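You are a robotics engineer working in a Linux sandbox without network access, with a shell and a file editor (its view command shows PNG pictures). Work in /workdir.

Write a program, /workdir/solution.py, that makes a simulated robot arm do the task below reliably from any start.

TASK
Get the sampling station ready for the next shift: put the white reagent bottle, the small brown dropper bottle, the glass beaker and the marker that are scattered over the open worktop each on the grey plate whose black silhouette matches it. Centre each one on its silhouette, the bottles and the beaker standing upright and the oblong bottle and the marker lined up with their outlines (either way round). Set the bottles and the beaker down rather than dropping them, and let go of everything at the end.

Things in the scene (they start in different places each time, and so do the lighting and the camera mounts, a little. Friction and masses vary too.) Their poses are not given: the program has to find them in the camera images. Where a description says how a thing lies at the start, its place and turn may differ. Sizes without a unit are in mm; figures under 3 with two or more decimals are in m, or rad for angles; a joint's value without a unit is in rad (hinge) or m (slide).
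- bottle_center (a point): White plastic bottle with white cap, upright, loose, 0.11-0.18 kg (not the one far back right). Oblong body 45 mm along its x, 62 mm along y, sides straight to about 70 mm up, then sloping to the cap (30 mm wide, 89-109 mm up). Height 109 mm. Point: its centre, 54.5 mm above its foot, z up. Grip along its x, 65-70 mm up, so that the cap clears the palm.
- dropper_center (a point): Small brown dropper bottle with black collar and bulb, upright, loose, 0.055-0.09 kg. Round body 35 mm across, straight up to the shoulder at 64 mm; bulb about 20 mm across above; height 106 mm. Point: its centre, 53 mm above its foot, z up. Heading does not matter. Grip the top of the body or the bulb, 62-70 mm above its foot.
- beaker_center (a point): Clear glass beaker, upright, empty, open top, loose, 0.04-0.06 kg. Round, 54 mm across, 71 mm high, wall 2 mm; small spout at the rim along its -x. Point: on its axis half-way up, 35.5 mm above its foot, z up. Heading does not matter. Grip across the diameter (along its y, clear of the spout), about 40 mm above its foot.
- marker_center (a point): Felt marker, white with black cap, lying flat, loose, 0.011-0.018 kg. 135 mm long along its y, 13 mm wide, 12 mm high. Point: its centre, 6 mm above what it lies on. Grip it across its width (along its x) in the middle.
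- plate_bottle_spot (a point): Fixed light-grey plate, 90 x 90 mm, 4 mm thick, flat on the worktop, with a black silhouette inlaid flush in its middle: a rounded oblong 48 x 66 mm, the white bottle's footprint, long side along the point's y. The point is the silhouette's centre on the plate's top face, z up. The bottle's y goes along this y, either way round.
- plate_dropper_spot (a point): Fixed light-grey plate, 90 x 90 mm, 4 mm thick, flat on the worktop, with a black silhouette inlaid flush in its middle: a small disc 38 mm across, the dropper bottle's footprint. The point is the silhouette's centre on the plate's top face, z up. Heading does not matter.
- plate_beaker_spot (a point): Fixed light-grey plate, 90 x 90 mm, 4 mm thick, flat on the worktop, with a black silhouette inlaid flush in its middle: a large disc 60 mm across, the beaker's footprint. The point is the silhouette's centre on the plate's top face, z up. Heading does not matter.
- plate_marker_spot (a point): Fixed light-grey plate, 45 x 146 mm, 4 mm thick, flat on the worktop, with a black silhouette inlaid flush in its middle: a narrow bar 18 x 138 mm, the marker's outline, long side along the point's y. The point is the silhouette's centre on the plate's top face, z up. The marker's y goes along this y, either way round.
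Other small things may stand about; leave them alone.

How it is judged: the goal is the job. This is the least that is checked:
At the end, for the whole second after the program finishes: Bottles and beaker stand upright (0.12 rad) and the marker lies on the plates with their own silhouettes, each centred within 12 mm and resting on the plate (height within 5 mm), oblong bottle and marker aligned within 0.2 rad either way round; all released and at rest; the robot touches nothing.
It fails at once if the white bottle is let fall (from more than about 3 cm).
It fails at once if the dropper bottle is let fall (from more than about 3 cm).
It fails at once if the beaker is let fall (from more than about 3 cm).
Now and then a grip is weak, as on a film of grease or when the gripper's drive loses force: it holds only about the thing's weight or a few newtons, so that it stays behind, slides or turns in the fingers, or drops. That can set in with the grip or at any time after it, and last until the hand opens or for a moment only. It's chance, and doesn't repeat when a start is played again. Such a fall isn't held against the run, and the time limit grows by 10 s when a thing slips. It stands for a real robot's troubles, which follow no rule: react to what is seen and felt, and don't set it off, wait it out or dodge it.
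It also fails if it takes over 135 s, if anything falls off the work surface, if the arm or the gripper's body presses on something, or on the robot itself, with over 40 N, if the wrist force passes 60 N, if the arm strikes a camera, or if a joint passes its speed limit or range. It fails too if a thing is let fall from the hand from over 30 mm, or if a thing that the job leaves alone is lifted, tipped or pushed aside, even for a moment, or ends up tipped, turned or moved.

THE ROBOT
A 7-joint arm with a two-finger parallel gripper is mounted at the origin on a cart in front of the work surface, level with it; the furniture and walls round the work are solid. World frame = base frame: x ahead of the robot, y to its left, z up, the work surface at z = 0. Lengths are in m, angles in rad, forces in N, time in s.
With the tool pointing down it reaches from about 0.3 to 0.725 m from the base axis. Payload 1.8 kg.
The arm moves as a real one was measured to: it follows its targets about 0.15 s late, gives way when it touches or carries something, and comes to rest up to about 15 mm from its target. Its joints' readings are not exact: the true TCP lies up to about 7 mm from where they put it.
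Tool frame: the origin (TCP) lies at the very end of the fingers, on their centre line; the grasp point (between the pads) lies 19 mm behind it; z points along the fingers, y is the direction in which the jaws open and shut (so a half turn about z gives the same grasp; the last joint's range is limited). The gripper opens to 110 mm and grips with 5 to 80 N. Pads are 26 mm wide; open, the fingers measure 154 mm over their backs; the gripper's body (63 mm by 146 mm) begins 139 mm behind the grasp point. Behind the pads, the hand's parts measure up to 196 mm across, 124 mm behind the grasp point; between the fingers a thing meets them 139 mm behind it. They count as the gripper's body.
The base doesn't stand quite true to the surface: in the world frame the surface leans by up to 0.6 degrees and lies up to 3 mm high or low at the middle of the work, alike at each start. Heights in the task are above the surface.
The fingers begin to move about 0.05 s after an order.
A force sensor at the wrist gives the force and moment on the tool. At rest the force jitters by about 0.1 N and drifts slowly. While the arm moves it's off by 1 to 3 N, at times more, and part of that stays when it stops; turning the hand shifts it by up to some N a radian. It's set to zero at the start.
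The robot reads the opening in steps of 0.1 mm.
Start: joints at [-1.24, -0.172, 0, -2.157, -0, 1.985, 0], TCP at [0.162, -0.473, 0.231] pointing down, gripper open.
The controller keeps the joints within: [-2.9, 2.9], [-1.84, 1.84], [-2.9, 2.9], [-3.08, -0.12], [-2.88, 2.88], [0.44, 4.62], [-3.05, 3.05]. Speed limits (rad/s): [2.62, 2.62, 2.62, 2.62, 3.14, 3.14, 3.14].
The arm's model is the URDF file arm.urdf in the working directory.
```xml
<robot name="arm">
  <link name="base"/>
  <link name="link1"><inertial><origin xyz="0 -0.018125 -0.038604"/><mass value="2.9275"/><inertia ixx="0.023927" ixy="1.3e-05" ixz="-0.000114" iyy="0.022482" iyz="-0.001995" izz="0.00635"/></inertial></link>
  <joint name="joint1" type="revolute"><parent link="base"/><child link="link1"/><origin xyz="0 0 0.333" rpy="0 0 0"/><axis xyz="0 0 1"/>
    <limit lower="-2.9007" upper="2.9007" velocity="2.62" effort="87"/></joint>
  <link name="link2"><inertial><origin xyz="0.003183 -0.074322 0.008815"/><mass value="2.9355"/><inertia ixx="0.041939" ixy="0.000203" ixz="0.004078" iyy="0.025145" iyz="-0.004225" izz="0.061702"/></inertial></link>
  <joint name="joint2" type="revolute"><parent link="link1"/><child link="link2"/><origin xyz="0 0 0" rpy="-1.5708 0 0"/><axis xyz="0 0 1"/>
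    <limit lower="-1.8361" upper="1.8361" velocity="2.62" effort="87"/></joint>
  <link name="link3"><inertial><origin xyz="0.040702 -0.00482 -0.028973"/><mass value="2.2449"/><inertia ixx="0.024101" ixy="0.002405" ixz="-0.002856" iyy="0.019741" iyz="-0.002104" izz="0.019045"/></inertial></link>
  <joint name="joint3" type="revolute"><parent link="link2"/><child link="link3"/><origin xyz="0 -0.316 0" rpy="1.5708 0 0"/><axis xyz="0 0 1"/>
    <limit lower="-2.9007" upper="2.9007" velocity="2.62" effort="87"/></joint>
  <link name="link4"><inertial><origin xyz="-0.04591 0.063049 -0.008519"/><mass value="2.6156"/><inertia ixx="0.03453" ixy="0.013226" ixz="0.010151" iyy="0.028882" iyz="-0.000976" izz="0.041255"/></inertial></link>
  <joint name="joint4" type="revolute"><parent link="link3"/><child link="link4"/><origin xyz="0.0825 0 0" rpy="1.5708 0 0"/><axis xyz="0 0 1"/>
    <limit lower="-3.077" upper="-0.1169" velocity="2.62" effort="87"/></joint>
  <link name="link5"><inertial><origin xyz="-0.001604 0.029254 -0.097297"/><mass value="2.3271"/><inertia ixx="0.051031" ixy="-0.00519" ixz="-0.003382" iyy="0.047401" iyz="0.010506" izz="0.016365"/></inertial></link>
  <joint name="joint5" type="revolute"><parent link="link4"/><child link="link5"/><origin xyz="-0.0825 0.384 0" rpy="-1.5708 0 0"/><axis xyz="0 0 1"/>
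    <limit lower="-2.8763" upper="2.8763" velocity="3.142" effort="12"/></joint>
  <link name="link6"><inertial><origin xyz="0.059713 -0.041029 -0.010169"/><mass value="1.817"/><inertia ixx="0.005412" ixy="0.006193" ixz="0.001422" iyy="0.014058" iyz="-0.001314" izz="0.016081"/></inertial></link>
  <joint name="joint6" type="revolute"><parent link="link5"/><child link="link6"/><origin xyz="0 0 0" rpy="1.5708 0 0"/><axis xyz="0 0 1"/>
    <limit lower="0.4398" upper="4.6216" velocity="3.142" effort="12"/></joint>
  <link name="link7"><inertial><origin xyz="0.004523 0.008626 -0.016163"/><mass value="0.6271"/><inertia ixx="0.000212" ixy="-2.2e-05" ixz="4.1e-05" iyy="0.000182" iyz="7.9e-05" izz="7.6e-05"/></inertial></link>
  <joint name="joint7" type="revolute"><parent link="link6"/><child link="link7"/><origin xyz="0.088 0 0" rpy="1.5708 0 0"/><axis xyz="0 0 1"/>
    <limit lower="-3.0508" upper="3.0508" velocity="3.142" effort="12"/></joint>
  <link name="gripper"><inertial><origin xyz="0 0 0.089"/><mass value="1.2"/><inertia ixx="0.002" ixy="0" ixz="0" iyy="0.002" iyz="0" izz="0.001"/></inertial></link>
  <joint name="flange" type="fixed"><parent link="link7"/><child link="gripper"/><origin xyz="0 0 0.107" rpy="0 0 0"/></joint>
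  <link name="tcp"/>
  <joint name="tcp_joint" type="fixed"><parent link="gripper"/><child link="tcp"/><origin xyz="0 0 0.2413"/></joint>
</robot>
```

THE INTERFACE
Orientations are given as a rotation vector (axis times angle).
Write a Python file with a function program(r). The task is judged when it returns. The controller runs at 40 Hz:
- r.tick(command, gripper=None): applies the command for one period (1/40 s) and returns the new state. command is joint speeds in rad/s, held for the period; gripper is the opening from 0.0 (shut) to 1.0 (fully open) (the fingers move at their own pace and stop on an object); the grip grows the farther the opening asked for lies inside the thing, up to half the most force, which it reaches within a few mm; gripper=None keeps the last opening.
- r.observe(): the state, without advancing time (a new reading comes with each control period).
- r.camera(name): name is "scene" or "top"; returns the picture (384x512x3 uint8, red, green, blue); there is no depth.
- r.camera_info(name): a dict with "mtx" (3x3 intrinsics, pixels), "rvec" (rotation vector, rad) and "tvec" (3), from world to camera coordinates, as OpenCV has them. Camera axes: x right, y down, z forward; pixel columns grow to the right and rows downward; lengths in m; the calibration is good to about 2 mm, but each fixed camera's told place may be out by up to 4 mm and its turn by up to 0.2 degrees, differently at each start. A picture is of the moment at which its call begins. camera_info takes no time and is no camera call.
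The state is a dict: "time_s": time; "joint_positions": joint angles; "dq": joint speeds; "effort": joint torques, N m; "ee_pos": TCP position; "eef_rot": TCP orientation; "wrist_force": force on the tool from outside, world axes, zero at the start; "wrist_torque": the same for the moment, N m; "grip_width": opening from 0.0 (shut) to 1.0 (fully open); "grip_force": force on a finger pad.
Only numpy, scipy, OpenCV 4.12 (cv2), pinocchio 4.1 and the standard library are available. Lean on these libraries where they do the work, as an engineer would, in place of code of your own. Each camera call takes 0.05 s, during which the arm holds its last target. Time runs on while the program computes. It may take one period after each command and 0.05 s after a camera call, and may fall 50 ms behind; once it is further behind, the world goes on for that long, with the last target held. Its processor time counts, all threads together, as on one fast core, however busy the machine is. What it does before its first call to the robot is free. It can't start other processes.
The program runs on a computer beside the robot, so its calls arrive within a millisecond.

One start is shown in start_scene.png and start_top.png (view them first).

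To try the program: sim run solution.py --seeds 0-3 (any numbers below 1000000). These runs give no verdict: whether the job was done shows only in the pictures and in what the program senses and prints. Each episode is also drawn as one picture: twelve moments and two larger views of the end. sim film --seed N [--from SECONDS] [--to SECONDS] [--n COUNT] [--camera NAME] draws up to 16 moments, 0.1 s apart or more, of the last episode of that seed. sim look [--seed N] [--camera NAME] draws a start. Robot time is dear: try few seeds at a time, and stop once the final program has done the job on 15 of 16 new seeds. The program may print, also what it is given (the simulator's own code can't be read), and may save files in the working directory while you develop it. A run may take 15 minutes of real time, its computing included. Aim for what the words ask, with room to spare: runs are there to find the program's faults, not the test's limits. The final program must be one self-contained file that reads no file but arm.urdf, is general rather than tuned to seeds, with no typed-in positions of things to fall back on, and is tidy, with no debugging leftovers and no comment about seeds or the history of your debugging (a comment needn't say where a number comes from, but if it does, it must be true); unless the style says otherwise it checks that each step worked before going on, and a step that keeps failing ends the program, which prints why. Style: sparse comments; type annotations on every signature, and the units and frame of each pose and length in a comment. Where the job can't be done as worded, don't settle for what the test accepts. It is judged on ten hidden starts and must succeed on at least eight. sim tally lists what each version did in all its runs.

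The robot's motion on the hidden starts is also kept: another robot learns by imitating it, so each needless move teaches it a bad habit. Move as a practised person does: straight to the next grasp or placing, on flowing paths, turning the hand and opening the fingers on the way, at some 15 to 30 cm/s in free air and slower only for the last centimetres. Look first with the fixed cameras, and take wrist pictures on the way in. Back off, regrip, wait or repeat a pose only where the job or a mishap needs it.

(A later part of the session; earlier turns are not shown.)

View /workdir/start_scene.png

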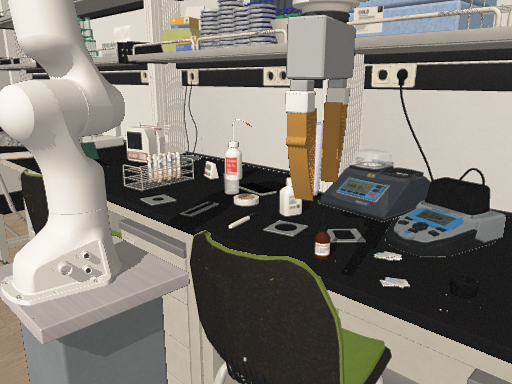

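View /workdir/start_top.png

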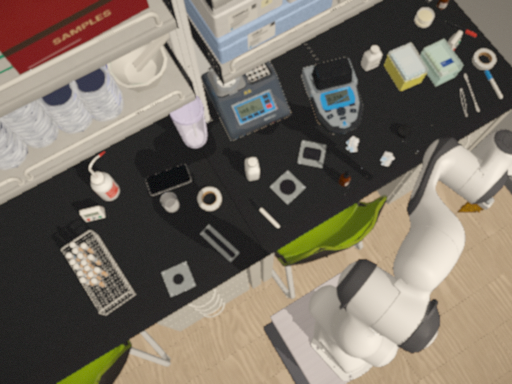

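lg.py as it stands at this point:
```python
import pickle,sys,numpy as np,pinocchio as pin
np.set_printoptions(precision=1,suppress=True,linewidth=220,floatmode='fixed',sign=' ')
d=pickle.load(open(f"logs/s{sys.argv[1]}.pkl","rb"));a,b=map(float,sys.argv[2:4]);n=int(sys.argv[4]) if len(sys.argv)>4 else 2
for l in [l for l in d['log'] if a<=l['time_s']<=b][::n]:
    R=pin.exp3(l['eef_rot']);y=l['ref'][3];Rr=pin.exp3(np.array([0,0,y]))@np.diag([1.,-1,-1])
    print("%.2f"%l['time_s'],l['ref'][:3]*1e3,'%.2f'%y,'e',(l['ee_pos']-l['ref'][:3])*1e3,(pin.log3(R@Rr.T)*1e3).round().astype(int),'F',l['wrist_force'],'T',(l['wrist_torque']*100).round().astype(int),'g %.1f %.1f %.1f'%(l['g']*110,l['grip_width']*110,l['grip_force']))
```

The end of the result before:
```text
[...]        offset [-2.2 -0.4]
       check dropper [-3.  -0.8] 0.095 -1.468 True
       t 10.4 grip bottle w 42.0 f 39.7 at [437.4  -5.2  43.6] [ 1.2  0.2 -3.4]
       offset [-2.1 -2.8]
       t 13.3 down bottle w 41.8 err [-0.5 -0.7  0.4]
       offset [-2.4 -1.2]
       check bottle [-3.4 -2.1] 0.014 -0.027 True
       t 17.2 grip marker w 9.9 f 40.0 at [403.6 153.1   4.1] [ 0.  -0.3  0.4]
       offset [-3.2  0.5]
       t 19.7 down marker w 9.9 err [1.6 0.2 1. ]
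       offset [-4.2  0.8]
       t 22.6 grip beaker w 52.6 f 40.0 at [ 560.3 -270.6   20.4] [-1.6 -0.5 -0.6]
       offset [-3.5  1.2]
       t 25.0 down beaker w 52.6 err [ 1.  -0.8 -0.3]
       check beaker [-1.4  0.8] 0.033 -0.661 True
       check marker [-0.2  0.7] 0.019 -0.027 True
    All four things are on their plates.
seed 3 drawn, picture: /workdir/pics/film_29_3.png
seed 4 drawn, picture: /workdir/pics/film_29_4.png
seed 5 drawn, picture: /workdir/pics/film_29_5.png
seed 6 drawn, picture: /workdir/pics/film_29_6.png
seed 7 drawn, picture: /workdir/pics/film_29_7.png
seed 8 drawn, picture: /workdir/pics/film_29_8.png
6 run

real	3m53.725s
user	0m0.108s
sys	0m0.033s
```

```bash
cd /workdir; python lg.py 3 9.2 11.9 2; echo;  python lg.py 5 5.4 7.4 2; echo; python lg.py 5 26.0 27.5 2; echo; python lg.py 7 4.9 5.8 2; echo; python lg.py 7 18 20.6 2
```

```text
9.20 [ 596.1 -166.5   21.0] -1.93 e [ 0.6  0.2 -0.4] [  0  -1 -16] F [-0.2 -0.6 -0.7] T [ 0 -2  0] g 21.2 50.2 39.9
9.25 [ 596.1 -166.5   21.0] -1.93 e [ 0.6  0.2 -0.4] [  0  -1 -16] F [-0.2 -0.5 -0.3] T [-1 -5  0] g 1.2 50.2 39.9
9.30 [ 596.1 -166.5   21.1] -1.93 e [ 0.6  0.2 -0.5] [  0  -1 -16] F [-0.1 -0.5 -0.2] T [-2 -6  0] g 0.0 50.2 39.9
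9.35 [ 596.1 -166.5   21.4] -1.93 e [ 0.6  0.2 -0.8] [  0  -1 -16] F [-0.3 -0.5 -0.4] T [-2 -5  0] g 0.0 50.2 39.9
9.40 [ 596.1 -166.5   22.5] -1.93 e [ 0.6  0.2 -1.9] [  0  -1 -16] F [-0.2 -0.6 -0.4] T [-1 -6  0] g 0.0 50.2 39.9
9.45 [ 596.1 -166.5   24.6] -1.93 e [ 0.6  0.2 -4.0] [  0  -2 -16] F [-0.1 -0.8 -0.9] T [-3 -5  0] g 0.0 50.2 39.9
9.50 [ 596.1 -166.5   28.3] -1.93 e [ 0.9  0.1 -7.0] [ -1  -2 -16] F [ 0.1 -1.0 -1.4] T [-1  0  1] g 0.0 50.2 39.9
9.55 [ 596.2 -166.5   33.4] -1.93 e [  1.6  -0.1 -10.2] [ -1  -5 -16] F [ 0.5 -1.1 -2.0] T [ -5 -14   0] g 0.0 50.2 39.9
9.60 [ 596.2 -166.5   39.8] -1.93 e [  1.6  -0.2 -12.8] [ -1  -6 -16] F [ 0.0 -0.9 -2.4] T [-3 -8  1] g 0.0 50.2 39.9
9.65 [ 596.3 -166.4   47.2] -1.93 e [  1.1  -0.0 -14.1] [ -1  -4 -16] F [-0.6 -0.9 -2.8] T [-1 -2  0] g 0.0 50.2 39.9
9.70 [ 596.3 -166.4   55.0] -1.93 e [  0.9   0.0 -13.7] [ -1  -3 -16] F [-0.1 -1.1 -2.1] T [-2 -2  1] g 0.0 50.2 39.9
9.75 [ 596.4 -166.4   63.0] -1.93 e [  0.8  -0.0 -12.2] [ -1  -3 -16] F [ 1.0 -0.4 -1.0] T [-3 -5  0] g 0.0 50.2 39.9
9.80 [ 596.4 -166.4   70.9] -1.93 e [  0.8  -0.1 -10.3] [ -1  -2 -16] F [-0.2 -0.2 -0.2] T [-3 -8  1] g 0.0 50.2 39.9
9.85 [ 596.1 -166.4   78.4] -1.93 e [ 0.9 -0.0 -8.1] [ -1  -2 -16] F [ 0.6 -1.5 -0.1] T [-3 -8  1] g 0.0 50.2 39.9
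9.90 [ 595.0 -166.4   84.7] -1.93 e [ 1.6  0.1 -5.7] [  0  -2 -16] F [ 0.4 -1.2  0.4] T [-4 -8  0] g 0.0 50.2 39.9
9.95 [ 592.3 -166.4   89.0] -1.93 e [ 3.3  0.4 -2.4] [  0  -1 -16] F [ 1.1 -0.8  0.6] T [ -3 -14   0] g 0.0 50.2 39.9
10.00 [ 587.6 -166.5   90.9] -1.93 e [ 6.3  0.7  1.5] [  0   1 -14] F [ 0.9 -0.4 -0.1] T [  3 -14   1] g 0.0 50.1 22.1
10.05 [ 581.4 -166.6   90.9] -1.93 e [ 9.7  0.7  5.0] [  1   3 -10] F [ 1.8  0.2  0.4] T [  2 -22   0] g 0.0 50.9 11.0
10.10 [ 577.7 -166.7   91.0] -1.93 e [ 8.3  0.4  5.8] [ 2  6 -4] F [ 3.3 -0.0  1.0] T [ -2 -45   0] g 0.0 51.0 10.1
10.15 [ 577.0 -166.7   91.0] -1.93 e [ 0.7  0.4  4.3] [  4  13   4] F [-1.1 -0.8 -0.2] T [-6 12  1] g 0.0 51.0 10.0
10.20 [ 577.0 -166.7   90.8] -1.93 e [-5.8  0.4  1.9] [  5  18  11] F [-2.8 -0.7 -0.5] T [-5 34  2] g 0.0 51.0 9.9
10.25 [ 577.0 -166.7   89.7] -1.93 e [-8.1  0.2  0.3] [  5  17  15] F [-1.2 -1.3 -2.1] T [-4 14  1] g 0.0 51.0 9.9
10.30 [ 577.0 -166.7   87.0] -1.93 e [-7.9  0.1  1.2] [  4  14  18] F [-0.6 -0.7 -1.1] T [ 1 -2  0] g 0.0 51.0 9.9
10.35 [ 577.0 -166.7   83.1] -1.93 e [-7.0 -0.1  4.1] [  3  10  18] F [-0.3 -0.6 -0.5] T [-2 -7  1] g 0.0 51.0 9.9
10.40 [ 577.0 -166.7   78.6] -1.93 e [-5.9 -0.4  7.0] [  2   6  19] F [-0.2 -0.1 -0.1] T [-3 -4  0] g 0.0 51.0 9.9
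10.45 [ 577.0 -166.7   74.1] -1.93 e [-4.8 -0.7  8.4] [  1   3  19] F [-0.8 -0.7 -0.1] T [-2 -4  0] g 0.0 51.0 9.9
10.50 [ 577.0 -166.7   69.6] -1.93 e [-3.7 -1.0  8.7] [  1   1  19] F [-0.8 -0.6  0.4] T [-3 -5  1] g 0.0 51.0 9.9
10.55 [ 577.0 -166.7   65.1] -1.93 e [-2.7 -1.2  8.3] [  0   0  19] F [-0.0 -0.3 -0.4] T [-3 -6  0] g 0.0 51.0 9.9
10.60 [ 577.0 -166.7   60.6] -1.93 e [-1.9 -1.3  7.5] [  0   0  19] F [ 0.1 -1.1 -0.9] T [-3 -6  1] g 0.0 51.0 9.9
10.65 [ 577.0 -166.7   56.1] -1.93 e [-1.3 -1.4  6.6] [  0   0  19] F [-0.7 -0.6 -2.1] T [-2 -6  0] g 0.0 51.0 9.9
10.70 [ 577.0 -166.7   51.6] -1.93 e [-0.8 -1.4  5.9] [  0   0  19] F [ 0.6 -0.8 -1.2] T [-3 -6  1] g 0.0 51.0 9.9
10.75 [ 577.0 -166.7   47.2] -1.93 e [-0.4 -1.3  5.2] [  0   0  20] F [ 0.7 -0.1 -1.7] T [-3 -6  1] g 0.0 51.0 9.9
10.80 [ 577.0 -166.7   43.1] -1.93 e [-0.1 -1.3  4.6] [  1   0  20] F [-0.2 -0.3 -1.0] T [-3 -6  0] g 0.0 51.0 9.9
10.85 [ 577.0 -166.7   39.6] -1.93 e [ 0.2 -1.3  3.6] [  1   0  20] F [ 0.8 -0.0 -1.6] T [-2 -5  0] g 0.0 51.0 9.9
10.90 [ 577.0 -166.7   36.8] -1.93 e [ 0.4 -1.2  2.5] [  1   0  20] F [-0.2 -0.9 -1.6] T [-3 -6  0] g 0.0 51.0 9.9
10.95 [ 577.0 -166.7   34.2] -1.93 e [ 0.5 -1.2  2.0] [  1   0  20] F [ 0.3 -0.3 -1.9] T [-2 -5  0] g 0.0 51.0 9.9
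11.00 [ 577.0 -166.7   31.7] -1.93 e [ 0.6 -1.1  2.2] [  1   0  20] F [ 0.8 -0.9 -1.2] T [-3 -6  1] g 0.0 51.0 9.9
11.05 [ 577.0 -166.7   29.2] -1.93 e [ 0.7 -1.1  2.8] [  1   0  20] F [ 0.0 -0.6 -0.6] T [-2 -6  0] g 0.0 51.0 9.9
11.10 [ 577.0 -166.7   26.7] -1.93 e [ 0.6 -1.0  3.5] [  1   0  20] F [ 0.4 -0.6 -0.8] T [-2 -6  1] g 0.0 51.0 9.9
11.15 [ 577.0 -166.7   24.2] -1.93 e [ 0.4 -0.9  4.0] [  1   0  20] F [ 0.4 -1.0 -0.9] T [-3 -6  1] g 0.0 51.0 9.9
11.20 [ 577.0 -166.7   21.7] -1.93 e [ 0.3 -0.8  4.4] [  1   0  21] F [ 0.4 -0.0 -0.6] T [-3 -5  0] g 0.0 51.0 9.9
11.25 [ 577.0 -166.7   19.3] -1.93 e [ 0.1 -0.7  4.5] [  1   0  21] F [-0.3 -0.1 -0.9] T [-3 -5  0] g 0.0 51.0 9.9
11.30 [ 577.0 -166.7   17.3] -1.93 e [-0.1 -0.6  4.0] [  1   0  21] F [-0.0 -0.9 -1.5] T [-3 -5  1] g 0.0 51.0 9.9
11.35 [ 577.0 -166.7   16.1] -1.93 e [-0.1 -0.5  2.7] [  1   0  21] F [-0.2 -0.1  0.0] T [ 0  0  0] g 0.0 51.0 9.9
11.40 [ 577.0 -166.7   15.6] -1.93 e [-0.0 -0.5  1.3] [ 1 -1 21] F [-0.1 -0.4 -0.9] T [ 0  0  0] g 0.0 50.9 9.9
11.45 [ 577.0 -166.7   15.6] -1.93 e [ 0.2 -0.6  0.5] [ 1 -1 21] F [-0.4 -0.2 -0.5] T [ 0 -1  0] g 0.0 50.9 9.9
11.50 [ 577.0 -166.7   15.6] -1.93 e [ 0.2 -0.6  0.3] [ 1 -1 21] F [-0.2 -0.4 -0.9] T [-2 -3  0] g 51.4 50.9 9.9
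11.55 [ 577.0 -166.7   15.6] -1.93 e [ 0.3 -0.6  0.3] [ 1 -1 21] F [-0.1 -0.6 -0.7] T [-4 -6  1] g 55.9 50.4 15.7
11.60 [ 577.0 -166.7   15.6] -1.93 e [ 0.3 -0.5  0.3] [ 1 -1 21] F [-0.1 -0.7 -0.7] T [-3 -4  0] g 60.4 53.4 0.0
11.65 [ 577.0 -166.7   15.6] -1.93 e [ 0.3 -0.6  0.3] [ 1 -1 21] F [-0.1 -0.5 -0.5] T [-3 -5  1] g 64.9 57.4 0.0
11.70 [ 577.0 -166.7   15.6] -1.93 e [ 0.3 -0.5  0.3] [ 1 -1 21] F [-0.1 -0.6 -0.5] T [-1 -4  0] g 69.4 61.7 0.0
11.75 [ 577.0 -166.7   15.6] -1.93 e [ 0.3 -0.5  0.3] [ 1 -1 21] F [-0.2 -0.7 -0.7] T [-2 -5  1] g 73.9 66.2 0.0
11.80 [ 577.0 -166.7   15.6] -1.93 e [ 0.3 -0.5  0.3] [ 1 -1 21] F [-0.2 -0.5 -0.6] T [-2 -4  1] g 78.4 70.6 0.0
11.85 [ 577.0 -166.7   15.6] -1.93 e [ 0.3 -0.5  0.3] [ 1 -1 21] F [-0.1 -0.6 -0.7] T [-2 -4 -1] g 82.9 75.1 0.0
11.90 [ 577.0 -166.7   15.6] -1.93 e [ 0.3 -0.4  0.3] [ 1 -1 21] F [-0.1 -0.6 -0.6] T [-2 -5  0] g 84.0 79.6 0.0

5.41 [ 434.0   46.4  110.5] 0.98 e [ -1.6 -20.0   5.1] [ -1   0 -57] F [ 0.2 -2.7 -2.9] T [-25  12  12] g 0.0 41.8 39.7
5.46 [ 433.0   60.0  107.9] 1.01 e [ -0.9 -20.7   3.0] [ -1   0 -58] F [-0.2 -2.3 -4.0] T [-26   9  13] g 0.0 41.8 39.7
5.51 [ 431.9   73.8  105.7] 1.03 e [ -0.2 -21.0   1.7] [ -1   0 -58] F [-0.4 -3.0 -1.5] T [-23   0  13] g 0.0 41.8 39.7
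5.56 [ 430.9   87.6  103.6] 1.05 e [  0.2 -20.9   0.9] [ -1  -1 -58] F [ 1.4 -3.4 -2.3] T [-22   0  13] g 0.0 41.8 39.7
5.61 [ 429.8  101.4  101.4] 1.08 e [  0.0 -20.7   0.6] [ -1  -1 -57] F [ 0.7 -2.7 -2.9] T [-19   4  12] g 0.0 41.8 39.7
5.66 [ 428.8  115.1   99.1] 1.10 e [ -0.5 -20.6   0.8] [ -1  -1 -57] F [-1.4 -3.5 -2.5] T [-18  10  13] g 0.0 41.8 39.7
5.71 [ 427.7  128.8   96.5] 1.12 e [ -0.7 -20.4   1.6] [ -1  -1 -56] F [-0.4 -2.9 -0.5] T [-22  11  15] g 0.0 41.8 39.7
5.76 [ 426.7  142.2   93.8] 1.15 e [ -0.5 -20.0   2.8] [  0  -1 -55] F [-0.6 -2.5 -1.3] T [-20  10  14] g 0.0 41.8 39.7
5.81 [ 425.7  154.8   90.5] 1.17 e [ -0.1 -18.8   4.5] [  0  -1 -53] F [-0.1 -3.4  0.8] T [-18   7  14] g 0.0 41.8 39.7
5.86 [ 424.9  165.7   86.7] 1.19 e [  0.3 -16.3   6.3] [  0  -2 -49] F [-0.0 -2.9  0.8] T [-8  6 12] g 0.0 41.8 39.7
5.91 [ 424.2  174.3   82.2] 1.20 e [  0.5 -12.6   7.8] [  0  -2 -43] F [-0.9 -1.7  0.6] T [  0   5  13] g 0.0 41.8 39.7
5.96 [ 423.8  180.4   77.3] 1.21 e [ 0.3 -8.1  8.7] [  0  -1 -35] F [-0.5 -1.5  0.6] T [  8   6  14] g 0.0 41.8 39.7
6.01 [ 423.5  184.1   72.5] 1.22 e [ 0.0 -3.7  8.5] [  0  -1 -28] F [-0.1 -1.6 -1.0] T [ 14   9  13] g 0.0 41.8 39.7
6.11 [ 423.0  186.8   68.1] 1.22 e [ 0.0  0.9  1.6] [ -1   2 -18] F [-0.2 -1.0 -2.7] T [  5  11  13] g 0.0 41.8 39.7
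6.16 [ 422.7  188.2   64.6] 1.22 e [ 0.5  0.0  0.5] [ -2   3 -18] F [ 0.7 -3.5 -2.3] T [-27   1  13] g 0.0 41.8 39.7
6.21 [ 422.5  188.8   61.9] 1.22 e [ 1.0 -0.6 -0.1] [ -2   4 -18] F [ 0.0 -2.9 -2.4] T [-15   6  12] g 0.0 41.8 39.7
6.26 [ 422.3  189.2   60.0] 1.22 e [ 1.6 -1.1 -0.1] [ -2   4 -19] F [ 0.3 -3.0 -2.4] T [-20   1  12] g 0.0 41.8 39.7
6.31 [ 422.2  189.4   58.5] 1.22 e [ 1.9 -1.3  0.5] [ -2   4 -19] F [ 0.3 -3.0 -2.0] T [-19   0  13] g 0.0 41.8 39.7
6.36 [ 422.1  189.7   57.1] 1.22 e [ 1.9 -1.3  1.3] [ -2   3 -19] F [ 0.5 -3.1 -1.1] T [-20   2  12] g 0.0 41.8 39.7
6.41 [ 422.1  189.8   55.7] 1.22 e [ 1.4 -1.2  2.1] [ -2   3 -18] F [ 0.4 -3.1 -1.1] T [-19   2  12] g 0.0 41.8 39.7
6.46 [ 422.0  189.9   54.3] 1.22 e [ 0.6 -1.0  2.7] [ -1   3 -17] F [ 0.6 -2.8 -1.4] T [-18   4  11] g 0.0 41.8 39.7
6.51 [ 422.0  190.0   52.9] 1.22 e [-0.2 -0.8  3.0] [ -1   3 -16] F [ 1.1 -3.4 -1.4] T [-25  -5  14] g 0.0 41.2 40.6
6.56 [ 422.0  190.0   51.6] 1.22 e [-0.9 -0.6  3.0] [ -1   2 -15] F [ 0.1 -3.8 -1.3] T [-20   7  13] g 0.0 42.5 15.4
6.61 [ 422.0  190.0   51.5] 1.22 e [-1.4 -0.5  1.6] [ -1   2 -14] F [ 0.0 -2.9 -1.8] T [-17   7  13] g 0.0 42.5 13.7
6.66 [ 422.0  190.0   50.9] 1.22 e [-1.5 -0.3  1.1] [ -1   1 -13] F [ 0.2 -3.6 -1.6] T [-30  17  13] g 0.0 42.5 13.5
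6.71 [ 422.0  190.0   49.4] 1.22 e [-1.5 -0.2  2.2] [ -1   1 -13] F [ 0.1 -3.4  0.4] T [-21  16  14] g 0.0 42.5 13.5
6.76 [ 422.0  190.0   47.4] 1.22 e [-1.3 -0.1  4.0] [  0   1 -13] F [-0.3 -3.9  1.9] T [-25  23  13] g 0.0 42.5 13.4
6.81 [ 422.0  190.0   45.6] 1.22 e [-1.0  0.0  5.0] [  0   0 -13] F [-0.4 -3.2  2.3] T [-23  25  14] g 0.0 42.5 13.4
6.86 [ 422.0  190.0   44.7] 1.22 e [-0.7  0.2  4.6] [  0  -1 -13] F [-0.3 -2.6  0.9] T [-18  25  12] g 0.0 42.6 13.4
6.91 [ 422.0  190.0   44.5] 1.22 e [-0.4  0.4  3.4] [  1  -2 -13] F [-0.3 -2.9  0.6] T [-17  25  12] g 0.0 42.6 13.4
6.96 [ 422.0  190.0   44.5] 1.22 e [-0.2  0.5  2.6] [  1  -2 -13] F [-0.3 -2.8  0.7] T [-17  24  12] g 40.8 42.6 13.4
7.01 [ 422.0  190.0   44.5] 1.22 e [-0.2  0.6  2.2] [  1  -2 -13] F [-1.0 -2.9  3.7] T [-23  47  11] g 45.3 41.2 40.1
7.06 [ 422.0  190.0   44.5] 1.22 e [-0.2  0.6  2.2] [  1  -2 -13] F [-0.4 -3.1  1.4] T [-24  20  11] g 49.8 43.6 1.3
7.11 [ 422.0  190.0   44.5] 1.22 e [-0.2  0.6  1.9] [  1  -2 -13] F [-0.2 -3.0 -0.1] T [-19   6  12] g 54.3 47.2 0.0
7.16 [ 422.0  190.0   44.5] 1.22 e [-0.2  0.6  1.5] [  1  -2 -13] F [-0.3 -3.2  0.0] T [-21   7  13] g 58.8 51.2 0.0
7.21 [ 422.0  190.0   44.5] 1.22 e [-0.3  0.5  0.8] [  1  -1 -13] F [-0.4 -3.0  0.1] T [-20   7  14] g 63.3 55.7 0.0
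7.26 [ 422.0  190.0   44.5] 1.22 e [-0.3  0.5  0.2] [  0  -1 -13] F [-0.0 -3.5 -0.1] T [-20   7  14] g 67.8 60.1 0.0
7.31 [ 422.0  190.0   44.5] 1.22 e [-0.3  0.4 -0.4] [  0  -1 -13] F [-0.3 -3.3 -0.3] T [-20   8  13] g 72.3 64.6 0.0
7.36 [ 422.0  190.0   44.5] 1.22 e [-0.3  0.3 -0.8] [  0   0 -13] F [-0.0 -3.0 -0.1] T [-19   7  12] g 75.0 69.1 0.0

26.00 [ 594.2  230.0   59.9] -0.11 e [-0.3 14.8 -1.3] [ -2   4 -44] F [-0.7 -1.5  0.7] T [-7  4  6] g 0.0 8.5 40.0
26.05 [ 591.9  216.2   60.0] -0.06 e [-0.7 15.1 -0.5] [ -1   2 -42] F [-1.6 -2.4  2.1] T [-7  6  5] g 0.0 8.5 40.0
26.10 [ 589.6  202.5   59.4] -0.01 e [-1.3 15.7  0.2] [  0   1 -41] F [-1.7 -1.6  1.0] T [-7  7  6] g 0.0 8.5 40.0
26.15 [ 587.3  188.9   58.0] 0.04 e [-1.8 16.4  1.0] [  0   1 -40] F [-3.5 -0.8  0.8] T [-7 10  8] g 0.0 8.5 40.0
26.20 [ 585.0  175.4   56.0] 0.09 e [-2.3 16.9  1.8] [  0   0 -38] F [-1.7 -0.9  1.0] T [-4 10  7] g 0.0 8.5 40.0
26.25 [ 582.9  162.7   53.1] 0.14 e [-2.8 16.7  2.7] [  0   0 -34] F [-2.1 -1.0  0.7] T [-7 13  9] g 0.0 8.5 40.0
26.30 [ 581.0  151.3   49.3] 0.19 e [-3.4 15.0  3.8] [  0   0 -26] F [-1.2 -1.6  0.6] T [-12  11   8] g 0.0 8.5 40.0
26.35 [ 579.4  142.0   44.6] 0.22 e [-4.1 11.8  5.0] [  0   0 -13] F [-1.0 -2.0  0.2] T [-19  14   9] g 0.0 8.5 40.0
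26.40 [ 578.3  135.2   39.5] 0.25 e [-5.0  7.7  6.0] [ 0  0  2] F [-1.4 -3.9  0.6] T [-30  15   8] g 0.0 8.5 40.0
26.45 [ 577.5  130.9   34.3] 0.26 e [-5.9  3.3  6.3] [  0   0  19] F [ 0.8 -3.6 -2.7] T [-35   2   9] g 0.0 8.5 40.0
26.55 [ 577.2  128.4   29.6] 0.27 e [-8.5 -3.1  1.3] [  1   0  44] F [-0.6 -3.8 -0.6] T [-34  17   8] g 0.0 8.5 40.0
26.60 [ 577.2  127.3   25.6] 0.27 e [-9.1 -2.2  1.4] [  1   0  46] F [-1.0 -3.1 -1.6] T [-27  17   9] g 0.0 8.5 40.0
26.65 [ 577.2  126.9   22.7] 0.27 e [-9.2 -0.4  1.3] [  2   0  48] F [-0.3 -1.8 -0.4] T [-10   8   9] g 0.0 8.5 40.0
26.70 [ 577.3  126.7   20.5] 0.27 e [-9.0  1.3  1.0] [ 3 -1 50] F [-0.9 -1.5 -0.6] T [-1  9  8] g 0.0 8.5 40.0
26.75 [ 577.3  126.6   18.9] 0.27 e [-9.1  2.2  0.5] [ 3 -1 52] F [-0.9 -1.3 -0.3] T [  3  11   9] g 0.0 8.5 40.0
26.80 [ 577.4  126.6   17.5] 0.27 e [-9.3  2.0  0.2] [  3   0  51] F [-1.6 -2.1 -0.4] T [-4 12  9] g 0.0 8.5 40.0
26.85 [ 577.4  126.5   16.1] 0.27 e [-9.6  1.3  0.0] [  2   1  50] F [-0.6 -1.7 -0.3] T [-6 10  8] g 0.0 8.5 40.0
26.90 [ 577.4  126.5   14.7] 0.27 e [-9.8  0.5 -0.2] [  2   3  49] F [-0.4 -1.8 -0.1] T [-9  9  8] g 0.0 8.5 40.0
26.95 [ 577.4  126.4   13.3] 0.27 e [-10.0  -0.4  -0.5] [  2   4  47] F [-0.4 -2.1  0.3] T [-12   9   9] g 0.0 8.5 40.0
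27.00 [ 577.4  126.4   11.9] 0.27 e [-10.1  -1.1  -0.9] [  2   5  46] F [-0.5 -2.2 -0.1] T [-12   8   9] g 0.0 8.5 40.0
27.05 [ 577.4  126.4   10.5] 0.27 e [-10.3  -1.5  -1.4] [  2   6  45] F [-0.1 -2.7 -0.3] T [-11   6   9] g 0.0 8.5 40.0
27.10 [ 577.4  126.4    9.6] 0.27 e [-10.0  -1.5  -1.0] [  2   6  45] F [-1.4 -2.2  4.6] T [-6 35  9] g 0.0 8.5 40.1
27.15 [ 577.4  126.4    8.6] 0.27 e [-9.8 -1.5  0.0] [  2   5  45] F [-1.0 -2.0  5.2] T [-11  31   7] g 0.0 8.5 40.1
27.20 [ 577.4  126.4    8.4] 0.27 e [-9.8 -1.5  0.2] [  2   5  45] F [-1.1 -2.3  4.6] T [-15  32   9] g 6.8 8.5 40.1
27.25 [ 577.4  126.4    8.4] 0.27 e [-9.7 -1.5  0.2] [  2   5  45] F [-2.3 -2.6  5.9] T [-21  55   9] g 11.3 8.5 40.1
27.30 [ 577.4  126.4    8.4] 0.27 e [-9.6 -1.4  0.2] [  2   5  45] F [-1.7 -2.2  4.0] T [-17  37  10] g 15.8 10.1 16.2
27.35 [ 577.4  126.4    8.4] 0.27 e [-9.7 -1.5 -0.1] [  2   6  45] F [-0.6 -1.6  1.6] T [ 0  4  9] g 20.3 13.3 0.5
27.40 [ 577.4  126.4    8.4] 0.27 e [-9.9 -1.5 -0.9] [  2   6  45] F [-1.2 -1.5  4.9] T [ 15  22  10] g 24.8 17.3 2.8
27.45 [ 577.4  126.4    8.4] 0.27 e [-9.7 -1.5 -1.1] [  2   6  45] F [-1.8 -1.4  6.4] T [ 13  52   8] g 29.3 21.6 3.4
27.50 [ 577.4  126.4    8.4] 0.27 e [-9.4 -1.4 -0.9] [  2   6  45] F [-1.7 -1.4  5.7] T [ 17  47   9] g 33.8 26.0 2.7

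4.90 [ 399.4  238.7   43.0] -1.50 e [ 0.3 -0.1 -1.6] [ 0  0 -5] F [-0.0 -0.4  0.5] T [ 2 -3  0] g 0.0 29.3 40.0
4.95 [ 399.4  238.7   43.2] -1.50 e [ 0.3 -0.1 -1.8] [ 0  0 -5] F [ 0.4 -0.1  0.4] T [  4 -11   0] g 0.0 27.7 22.3
5.00 [ 399.5  238.7   43.6] -1.50 e [ 0.3 -0.1 -2.2] [ 0  0 -5] F [ 0.2 -0.4  0.7] T [  2 -12   0] g 0.0 30.0 9.0
5.05 [ 399.5  238.7   43.5] -1.50 e [ 0.4 -0.1 -2.0] [ 0  0 -5] F [-0.0 -0.3 -0.2] T [ 1 -7  0] g 0.0 30.2 8.0
5.10 [ 399.5  238.7   42.9] -1.50 e [ 0.5  0.1 -1.1] [ 1 -1 -5] F [-0.0  0.1  0.3] T [ 4 -7  0] g 0.0 30.1 7.9
5.15 [ 399.5  238.7   41.4] -1.50 e [ 0.5  0.2  0.5] [ 1 -1 -5] F [ 0.3 -0.4 -0.0] T [  2 -10   0] g 0.0 30.1 7.9
5.20 [ 399.5  238.7   39.4] -1.50 e [ 0.4  0.3  2.5] [ 1 -1 -5] F [-0.1 -0.3  0.4] T [ 0 -7 -1] g 0.0 30.1 7.9
5.25 [ 399.5  238.7   37.6] -1.50 e [ 0.3  0.2  4.0] [ 0 -1 -5] F [ 0.2 -0.6  1.5] T [ 2 -6  0] g 0.0 30.2 7.9
5.30 [ 399.5  238.7   36.7] -1.50 e [ 0.2  0.2  4.5] [ 0  0 -4] F [-0.2 -0.7  0.8] T [ 0 -7 -1] g 0.0 30.2 7.9
5.35 [ 399.5  238.7   36.4] -1.50 e [ 0.3  0.4  4.4] [ 0 -1 -4] F [-0.1 -0.7  0.5] T [ 0 -7  0] g 0.0 30.4 7.9
5.40 [ 399.5  238.7   36.4] -1.50 e [ 0.3  0.4  4.3] [ 0 -1 -4] F [-0.0 -0.6  0.7] T [-4 -3  0] g 28.6 30.4 7.9
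5.45 [ 399.5  238.7   36.4] -1.50 e [ 0.2  0.4  4.3] [ 0 -1 -4] F [ 0.2 -0.3  0.7] T [  2 -12  -1] g 33.1 27.9 23.9
5.50 [ 399.5  238.7   36.4] -1.50 e [ 0.2  0.3  4.2] [ 0  0 -4] F [ 0.2 -0.4  1.1] T [  0 -15   0] g 37.6 30.9 4.7
5.55 [ 399.5  238.7   36.4] -1.50 e [-0.0  0.3  4.0] [ 0  0 -4] F [ 0.0 -0.1  0.3] T [ 4 -6  0] g 42.1 34.7 0.0
5.60 [ 399.5  238.7   36.4] -1.50 e [-0.5  0.0  3.4] [-1  1 -4] F [ 0.0 -0.3 -0.3] T [ 2 -4 -1] g 46.6 39.0 0.0
5.65 [ 399.5  238.7   36.4] -1.50 e [-1.0 -0.2  2.6] [-1  2 -4] F [ 0.0 -0.7 -0.1] T [ 2 -4  0] g 51.1 43.5 0.0
5.70 [ 399.5  238.7   36.4] -1.50 e [-1.4 -0.3  1.8] [-1  2 -4] F [ 0.5 -0.6 -0.5] T [ 2 -4  0] g 55.6 47.9 0.0
5.75 [ 399.5  238.7   36.4] -1.50 e [-1.5 -0.3  1.1] [-2  3 -4] F [ 0.0 -0.3  0.4] T [ 3 -4  0] g 60.1 52.3 0.0
5.80 [ 399.5  238.7   36.4] -1.50 e [-1.5 -0.3  0.5] [-2  3 -4] F [-0.0 -0.2  0.0] T [ 3 -5  1] g 64.6 56.9 0.0

18.01 [ 580.4 -214.1   26.3] -1.78 e [ 0.7  0.5 -5.8] [ 0 -2 -4] F [ 0.3 -0.7 -0.9] T [-2 -2  0] g 0.0 49.5 40.0
18.06 [ 580.4 -214.0   30.6] -1.78 e [ 1.3  0.1 -8.8] [-1 -4 -4] F [ 0.2 -0.7 -1.8] T [-2  0 -1] g 0.0 49.5 40.0
18.11 [ 580.5 -213.9   36.4] -1.78 e [  1.7  -0.4 -11.5] [-2 -6 -4] F [ 0.3 -0.7 -2.9] T [ -5 -11  -1] g 0.0 49.5 40.0
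18.16 [ 580.5 -213.8   43.4] -1.78 e [  1.3  -0.5 -13.1] [-1 -6 -4] F [-0.3 -0.3 -2.8] T [-2 -2 -1] g 0.0 49.5 40.0
18.21 [ 580.2 -213.6   50.9] -1.78 e [  1.4  -0.6 -13.1] [-1 -4 -4] F [ 0.9 -0.9 -1.7] T [-2 -1  0] g 0.0 49.5 40.0
18.26 [ 578.9 -213.1   58.4] -1.78 e [  2.7  -0.9 -11.5] [-1 -3 -4] F [ 1.6 -0.5 -1.4] T [-4 -8 -1] g 0.0 49.5 40.0
18.31 [ 575.9 -212.1   65.3] -1.78 e [ 5.4 -1.6 -8.8] [ 0 -2 -3] F [ 0.7 -1.9 -0.5] T [ -6 -17   0] g 0.0 49.5 40.0
18.36 [ 570.7 -210.6   71.4] -1.78 e [ 9.1 -2.6 -5.7] [ 0 -1 -3] F [-0.0 -0.2 -0.5] T [ -5 -19   0] g 0.0 49.5 40.0
18.41 [ 562.9 -208.4   76.4] -1.78 e [13.8 -3.8 -2.5] [ 0  0 -4] F [ 2.5 -0.4  1.0] T [ -8 -26   1] g 0.0 49.5 40.0
18.46 [ 552.8 -205.5   80.2] -1.78 e [18.8 -5.3  0.4] [ 0  1 -4] F [ 1.7 -1.0  0.8] T [-10 -34   0] g 0.0 49.5 40.0
18.51 [ 541.0 -202.2   82.9] -1.78 e [22.5 -6.3  2.5] [ 0  2 -5] F [ 3.1 -1.7  2.1] T [-12 -39  -1] g 0.0 49.5 40.0
18.56 [ 528.1 -198.6   84.6] -1.78 e [22.7 -6.2  3.5] [ 2  8 -4] F [ 1.2 -1.3  1.3] T [-13 -37   0] g 0.0 49.5 40.0
18.61 [ 514.7 -194.9   85.5] -1.78 e [20.7 -5.5  3.4] [ 5 15 -1] F [ 2.2 -0.8 -0.3] T [-1 -8  0] g 0.0 49.5 40.0
18.66 [ 502.0 -191.3   85.7] -1.78 e [18.5 -5.0  2.9] [  5  16   3] F [ 2.2 -0.0 -1.2] T [-2 -6  0] g 0.0 51.4 7.2
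18.71 [ 492.2 -188.6   85.8] -1.78 e [13.9 -4.0  1.7] [  5  14   5] F [-0.7 -0.6 -0.1] T [-4 -6  0] g 0.0 51.7 4.6
18.76 [ 485.4 -186.7   85.9] -1.78 e [ 7.0 -2.3  0.3] [  4  12   7] F [-1.1 -0.9 -1.0] T [  1  18   0] g 0.0 51.7 4.3
18.81 [ 481.6 -185.7   86.0] -1.78 e [-0.2 -0.2 -1.0] [  4  11   7] F [-1.9 -0.3 -0.2] T [ 4 30 -1] g 0.0 51.7 4.3
18.86 [ 480.9 -185.5   86.0] -1.78 e [-6.7  1.9 -1.6] [  4  10   8] F [-2.1 -0.0  0.2] T [  6  34   0] g 0.0 51.7 4.3
18.91 [ 480.9 -185.5   85.8] -1.78 e [-9.9  3.0 -1.2] [ 3  7  8] F [-3.5 -0.1 -0.7] T [11 34 -1] g 0.0 51.7 4.3
18.96 [ 480.9 -185.5   84.7] -1.78 e [-9.3  2.8  0.8] [ 1  4  8] F [-0.6 -0.9 -0.4] T [-2  7 -1] g 0.0 51.7 4.3
19.01 [ 480.9 -185.5   82.1] -1.78 e [-7.4  2.0  4.2] [ 0 -1  8] F [ 0.6 -0.6 -0.1] T [  0 -10   0] g 0.0 51.7 4.3
19.06 [ 480.9 -185.5   78.1] -1.78 e [-6.3  1.6  8.1] [-2 -4  8] F [ 0.3 -1.0  0.6] T [-4 -6  0] g 0.0 51.7 4.3
19.11 [ 480.9 -185.5   73.6] -1.78 e [-5.5  1.3 10.8] [-2 -5  8] F [ 0.8 -0.8  1.1] T [-1 -2 -1] g 0.0 51.7 4.3
19.16 [ 480.9 -185.5   69.1] -1.78 e [-4.7  1.0 11.5] [-2 -5  8] F [ 0.8 -1.2  0.7] T [ 1 -1 -1] g 0.0 51.7 4.3
19.21 [ 480.9 -185.5   64.6] -1.78 e [-3.9  0.7 10.8] [-2 -4  8] F [ 0.6 -1.1 -0.7] T [-4 -3  0] g 0.0 51.7 4.3
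19.26 [ 480.9 -185.5   60.1] -1.78 e [-3.1  0.3  9.4] [-1 -3  8] F [ 0.4 -1.2 -0.0] T [-1 -6  0] g 0.0 49.5 40.0
19.31 [ 480.9 -185.5   55.6] -1.78 e [-2.5  0.1  7.8] [-1 -2  8] F [ 0.0 -1.6 -0.8] T [-3 -5 -1] g 0.0 49.5 40.0
19.36 [ 480.9 -185.5   51.1] -1.78 e [-1.9 -0.2  6.5] [-1 -1  8] F [ 0.2 -0.5 -1.0] T [-4 -5  0] g 0.0 49.5 40.0
19.41 [ 480.9 -185.5   46.7] -1.78 e [-1.3 -0.4  5.5] [ 0  0  8] F [-0.1 -1.6 -1.0] T [-1 -6  0] g 0.0 49.5 40.0
19.46 [ 480.9 -185.5   42.6] -1.78 e [-0.8 -0.6  4.7] [ 0  1  8] F [-0.3 -1.1 -1.0] T [-4 -6  0] g 0.0 49.5 40.0
19.51 [ 480.9 -185.5   39.1] -1.78 e [-0.4 -0.8  3.7] [ 0  1  8] F [-0.6 -0.1 -1.6] T [-2 -5 -1] g 0.0 49.5 40.0
19.56 [ 480.9 -185.5   36.2] -1.78 e [ 0.0 -1.0  2.7] [ 0  1  8] F [ 0.0 -0.3 -0.8] T [-2 -6 -1] g 0.0 49.5 40.0
19.61 [ 480.9 -185.5   33.7] -1.78 e [ 0.4 -1.1  2.3] [ 0  1  8] F [ 0.2 -0.6 -1.2] T [-3 -5  0] g 0.0 49.5 40.0
19.66 [ 480.9 -185.5   31.2] -1.78 e [ 0.6 -1.2  2.5] [ 0  1  8] F [-0.1 -0.8 -1.0] T [-2 -6  0] g 0.0 49.5 40.0
19.71 [ 480.9 -185.5   28.7] -1.78 e [ 0.8 -1.3  3.1] [ 0  1  8] F [ 0.3 -1.0 -0.5] T [-3 -5  0] g 0.0 49.5 40.0
19.76 [ 480.9 -185.5   26.2] -1.78 e [ 0.9 -1.3  3.9] [ 0  2  8] F [ 0.2 -1.1 -0.1] T [-3 -5  0] g 0.0 49.5 40.0
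19.81 [ 480.9 -185.5   23.7] -1.78 e [ 1.0 -1.3  4.5] [ 0  2  8] F [ 0.1 -0.8 -0.4] T [-3 -6  0] g 0.0 49.5 40.0
19.86 [ 480.9 -185.5   21.2] -1.78 e [ 0.9 -1.3  4.9] [ 0  2  8] F [ 0.6 -0.4 -0.6] T [-4 -6  0] g 0.0 49.5 40.0
19.91 [ 480.9 -185.5   18.8] -1.78 e [ 0.9 -1.3  5.0] [ 0  2  8] F [ 0.3 -0.7 -0.4] T [-2 -6 -1] g 0.0 49.5 40.0
19.96 [ 480.9 -185.5   16.7] -1.78 e [ 0.7 -1.3  4.4] [ 0  2  8] F [-0.5 -0.7 -0.3] T [-2 -5 -1] g 0.0 49.5 40.0
20.01 [ 480.9 -185.5   15.5] -1.78 e [ 0.6 -1.2  3.1] [ 0  2  8] F [-8.8  0.9 25.9] T [  45  240    3] g 0.0 49.5 39.8
20.06 [ 480.9 -185.5   16.4] -1.78 e [ 1.2 -1.5  2.6] [-1  0  8] F [ 0.2 -0.6  0.8] T [-5 -8  0] g 0.0 49.5 40.0
20.11 [ 480.9 -185.5   18.3] -1.78 e [ 1.6 -1.7  0.8] [-1 -1  8] F [-0.6 -0.3  2.1] T [ 12  19   1] g 0.0 49.5 40.0
20.16 [ 480.9 -185.5   18.6] -1.78 e [ 1.8 -1.7  0.8] [-1 -2  8] F [ 0.2 -0.2 -0.4] T [ 1  0 -1] g 0.0 49.5 40.0
20.21 [ 480.9 -185.5   18.6] -1.78 e [ 2.0 -1.8  1.0] [-1 -2  8] F [ 0.9 -0.7  0.9] T [ -7 -15   0] g 50.0 49.5 40.0
20.26 [ 480.9 -185.5   18.6] -1.78 e [ 1.2 -1.5  0.5] [-1 -1  8] F [ 0.4 -0.3 -0.6] T [-2 -3  0] g 54.5 50.0 27.7
20.31 [ 480.9 -185.5   18.6] -1.78 e [ 0.8 -1.4  0.3] [-1  0  8] F [ 0.8 -1.0  0.9] T [-11 -19   0] g 59.0 52.5 1.2
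20.36 [ 480.9 -185.5   18.6] -1.78 e [ 0.7 -1.3  0.2] [-1  0  8] F [ 0.0 -0.6 -0.3] T [-2 -2  0] g 63.5 56.2 0.0
20.41 [ 480.9 -185.5   18.6] -1.78 e [ 0.5 -1.2  0.0] [-1  0  8] F [ 0.1 -0.7 -0.2] T [-3 -5  0] g 68.0 60.4 0.0
20.46 [ 480.9 -185.5   18.6] -1.78 e [ 0.3 -1.1 -0.1] [ 0  1  8] F [-0.0 -0.8 -0.1] T [-3 -3  0] g 72.5 64.8 0.0
20.51 [ 480.9 -185.5   18.6] -1.78 e [ 0.2 -1.0 -0.1] [ 0  1  8] F [ 0.0 -0.9  0.1] T [-3 -5  0] g 77.0 69.2 0.0
20.56 [ 480.9 -185.5   18.6] -1.78 e [ 0.2 -0.9 -0.2] [ 0  1  8] F [-0.0 -0.8  0.2] T [-3 -5 -1] g 81.5 73.8 0.0
```

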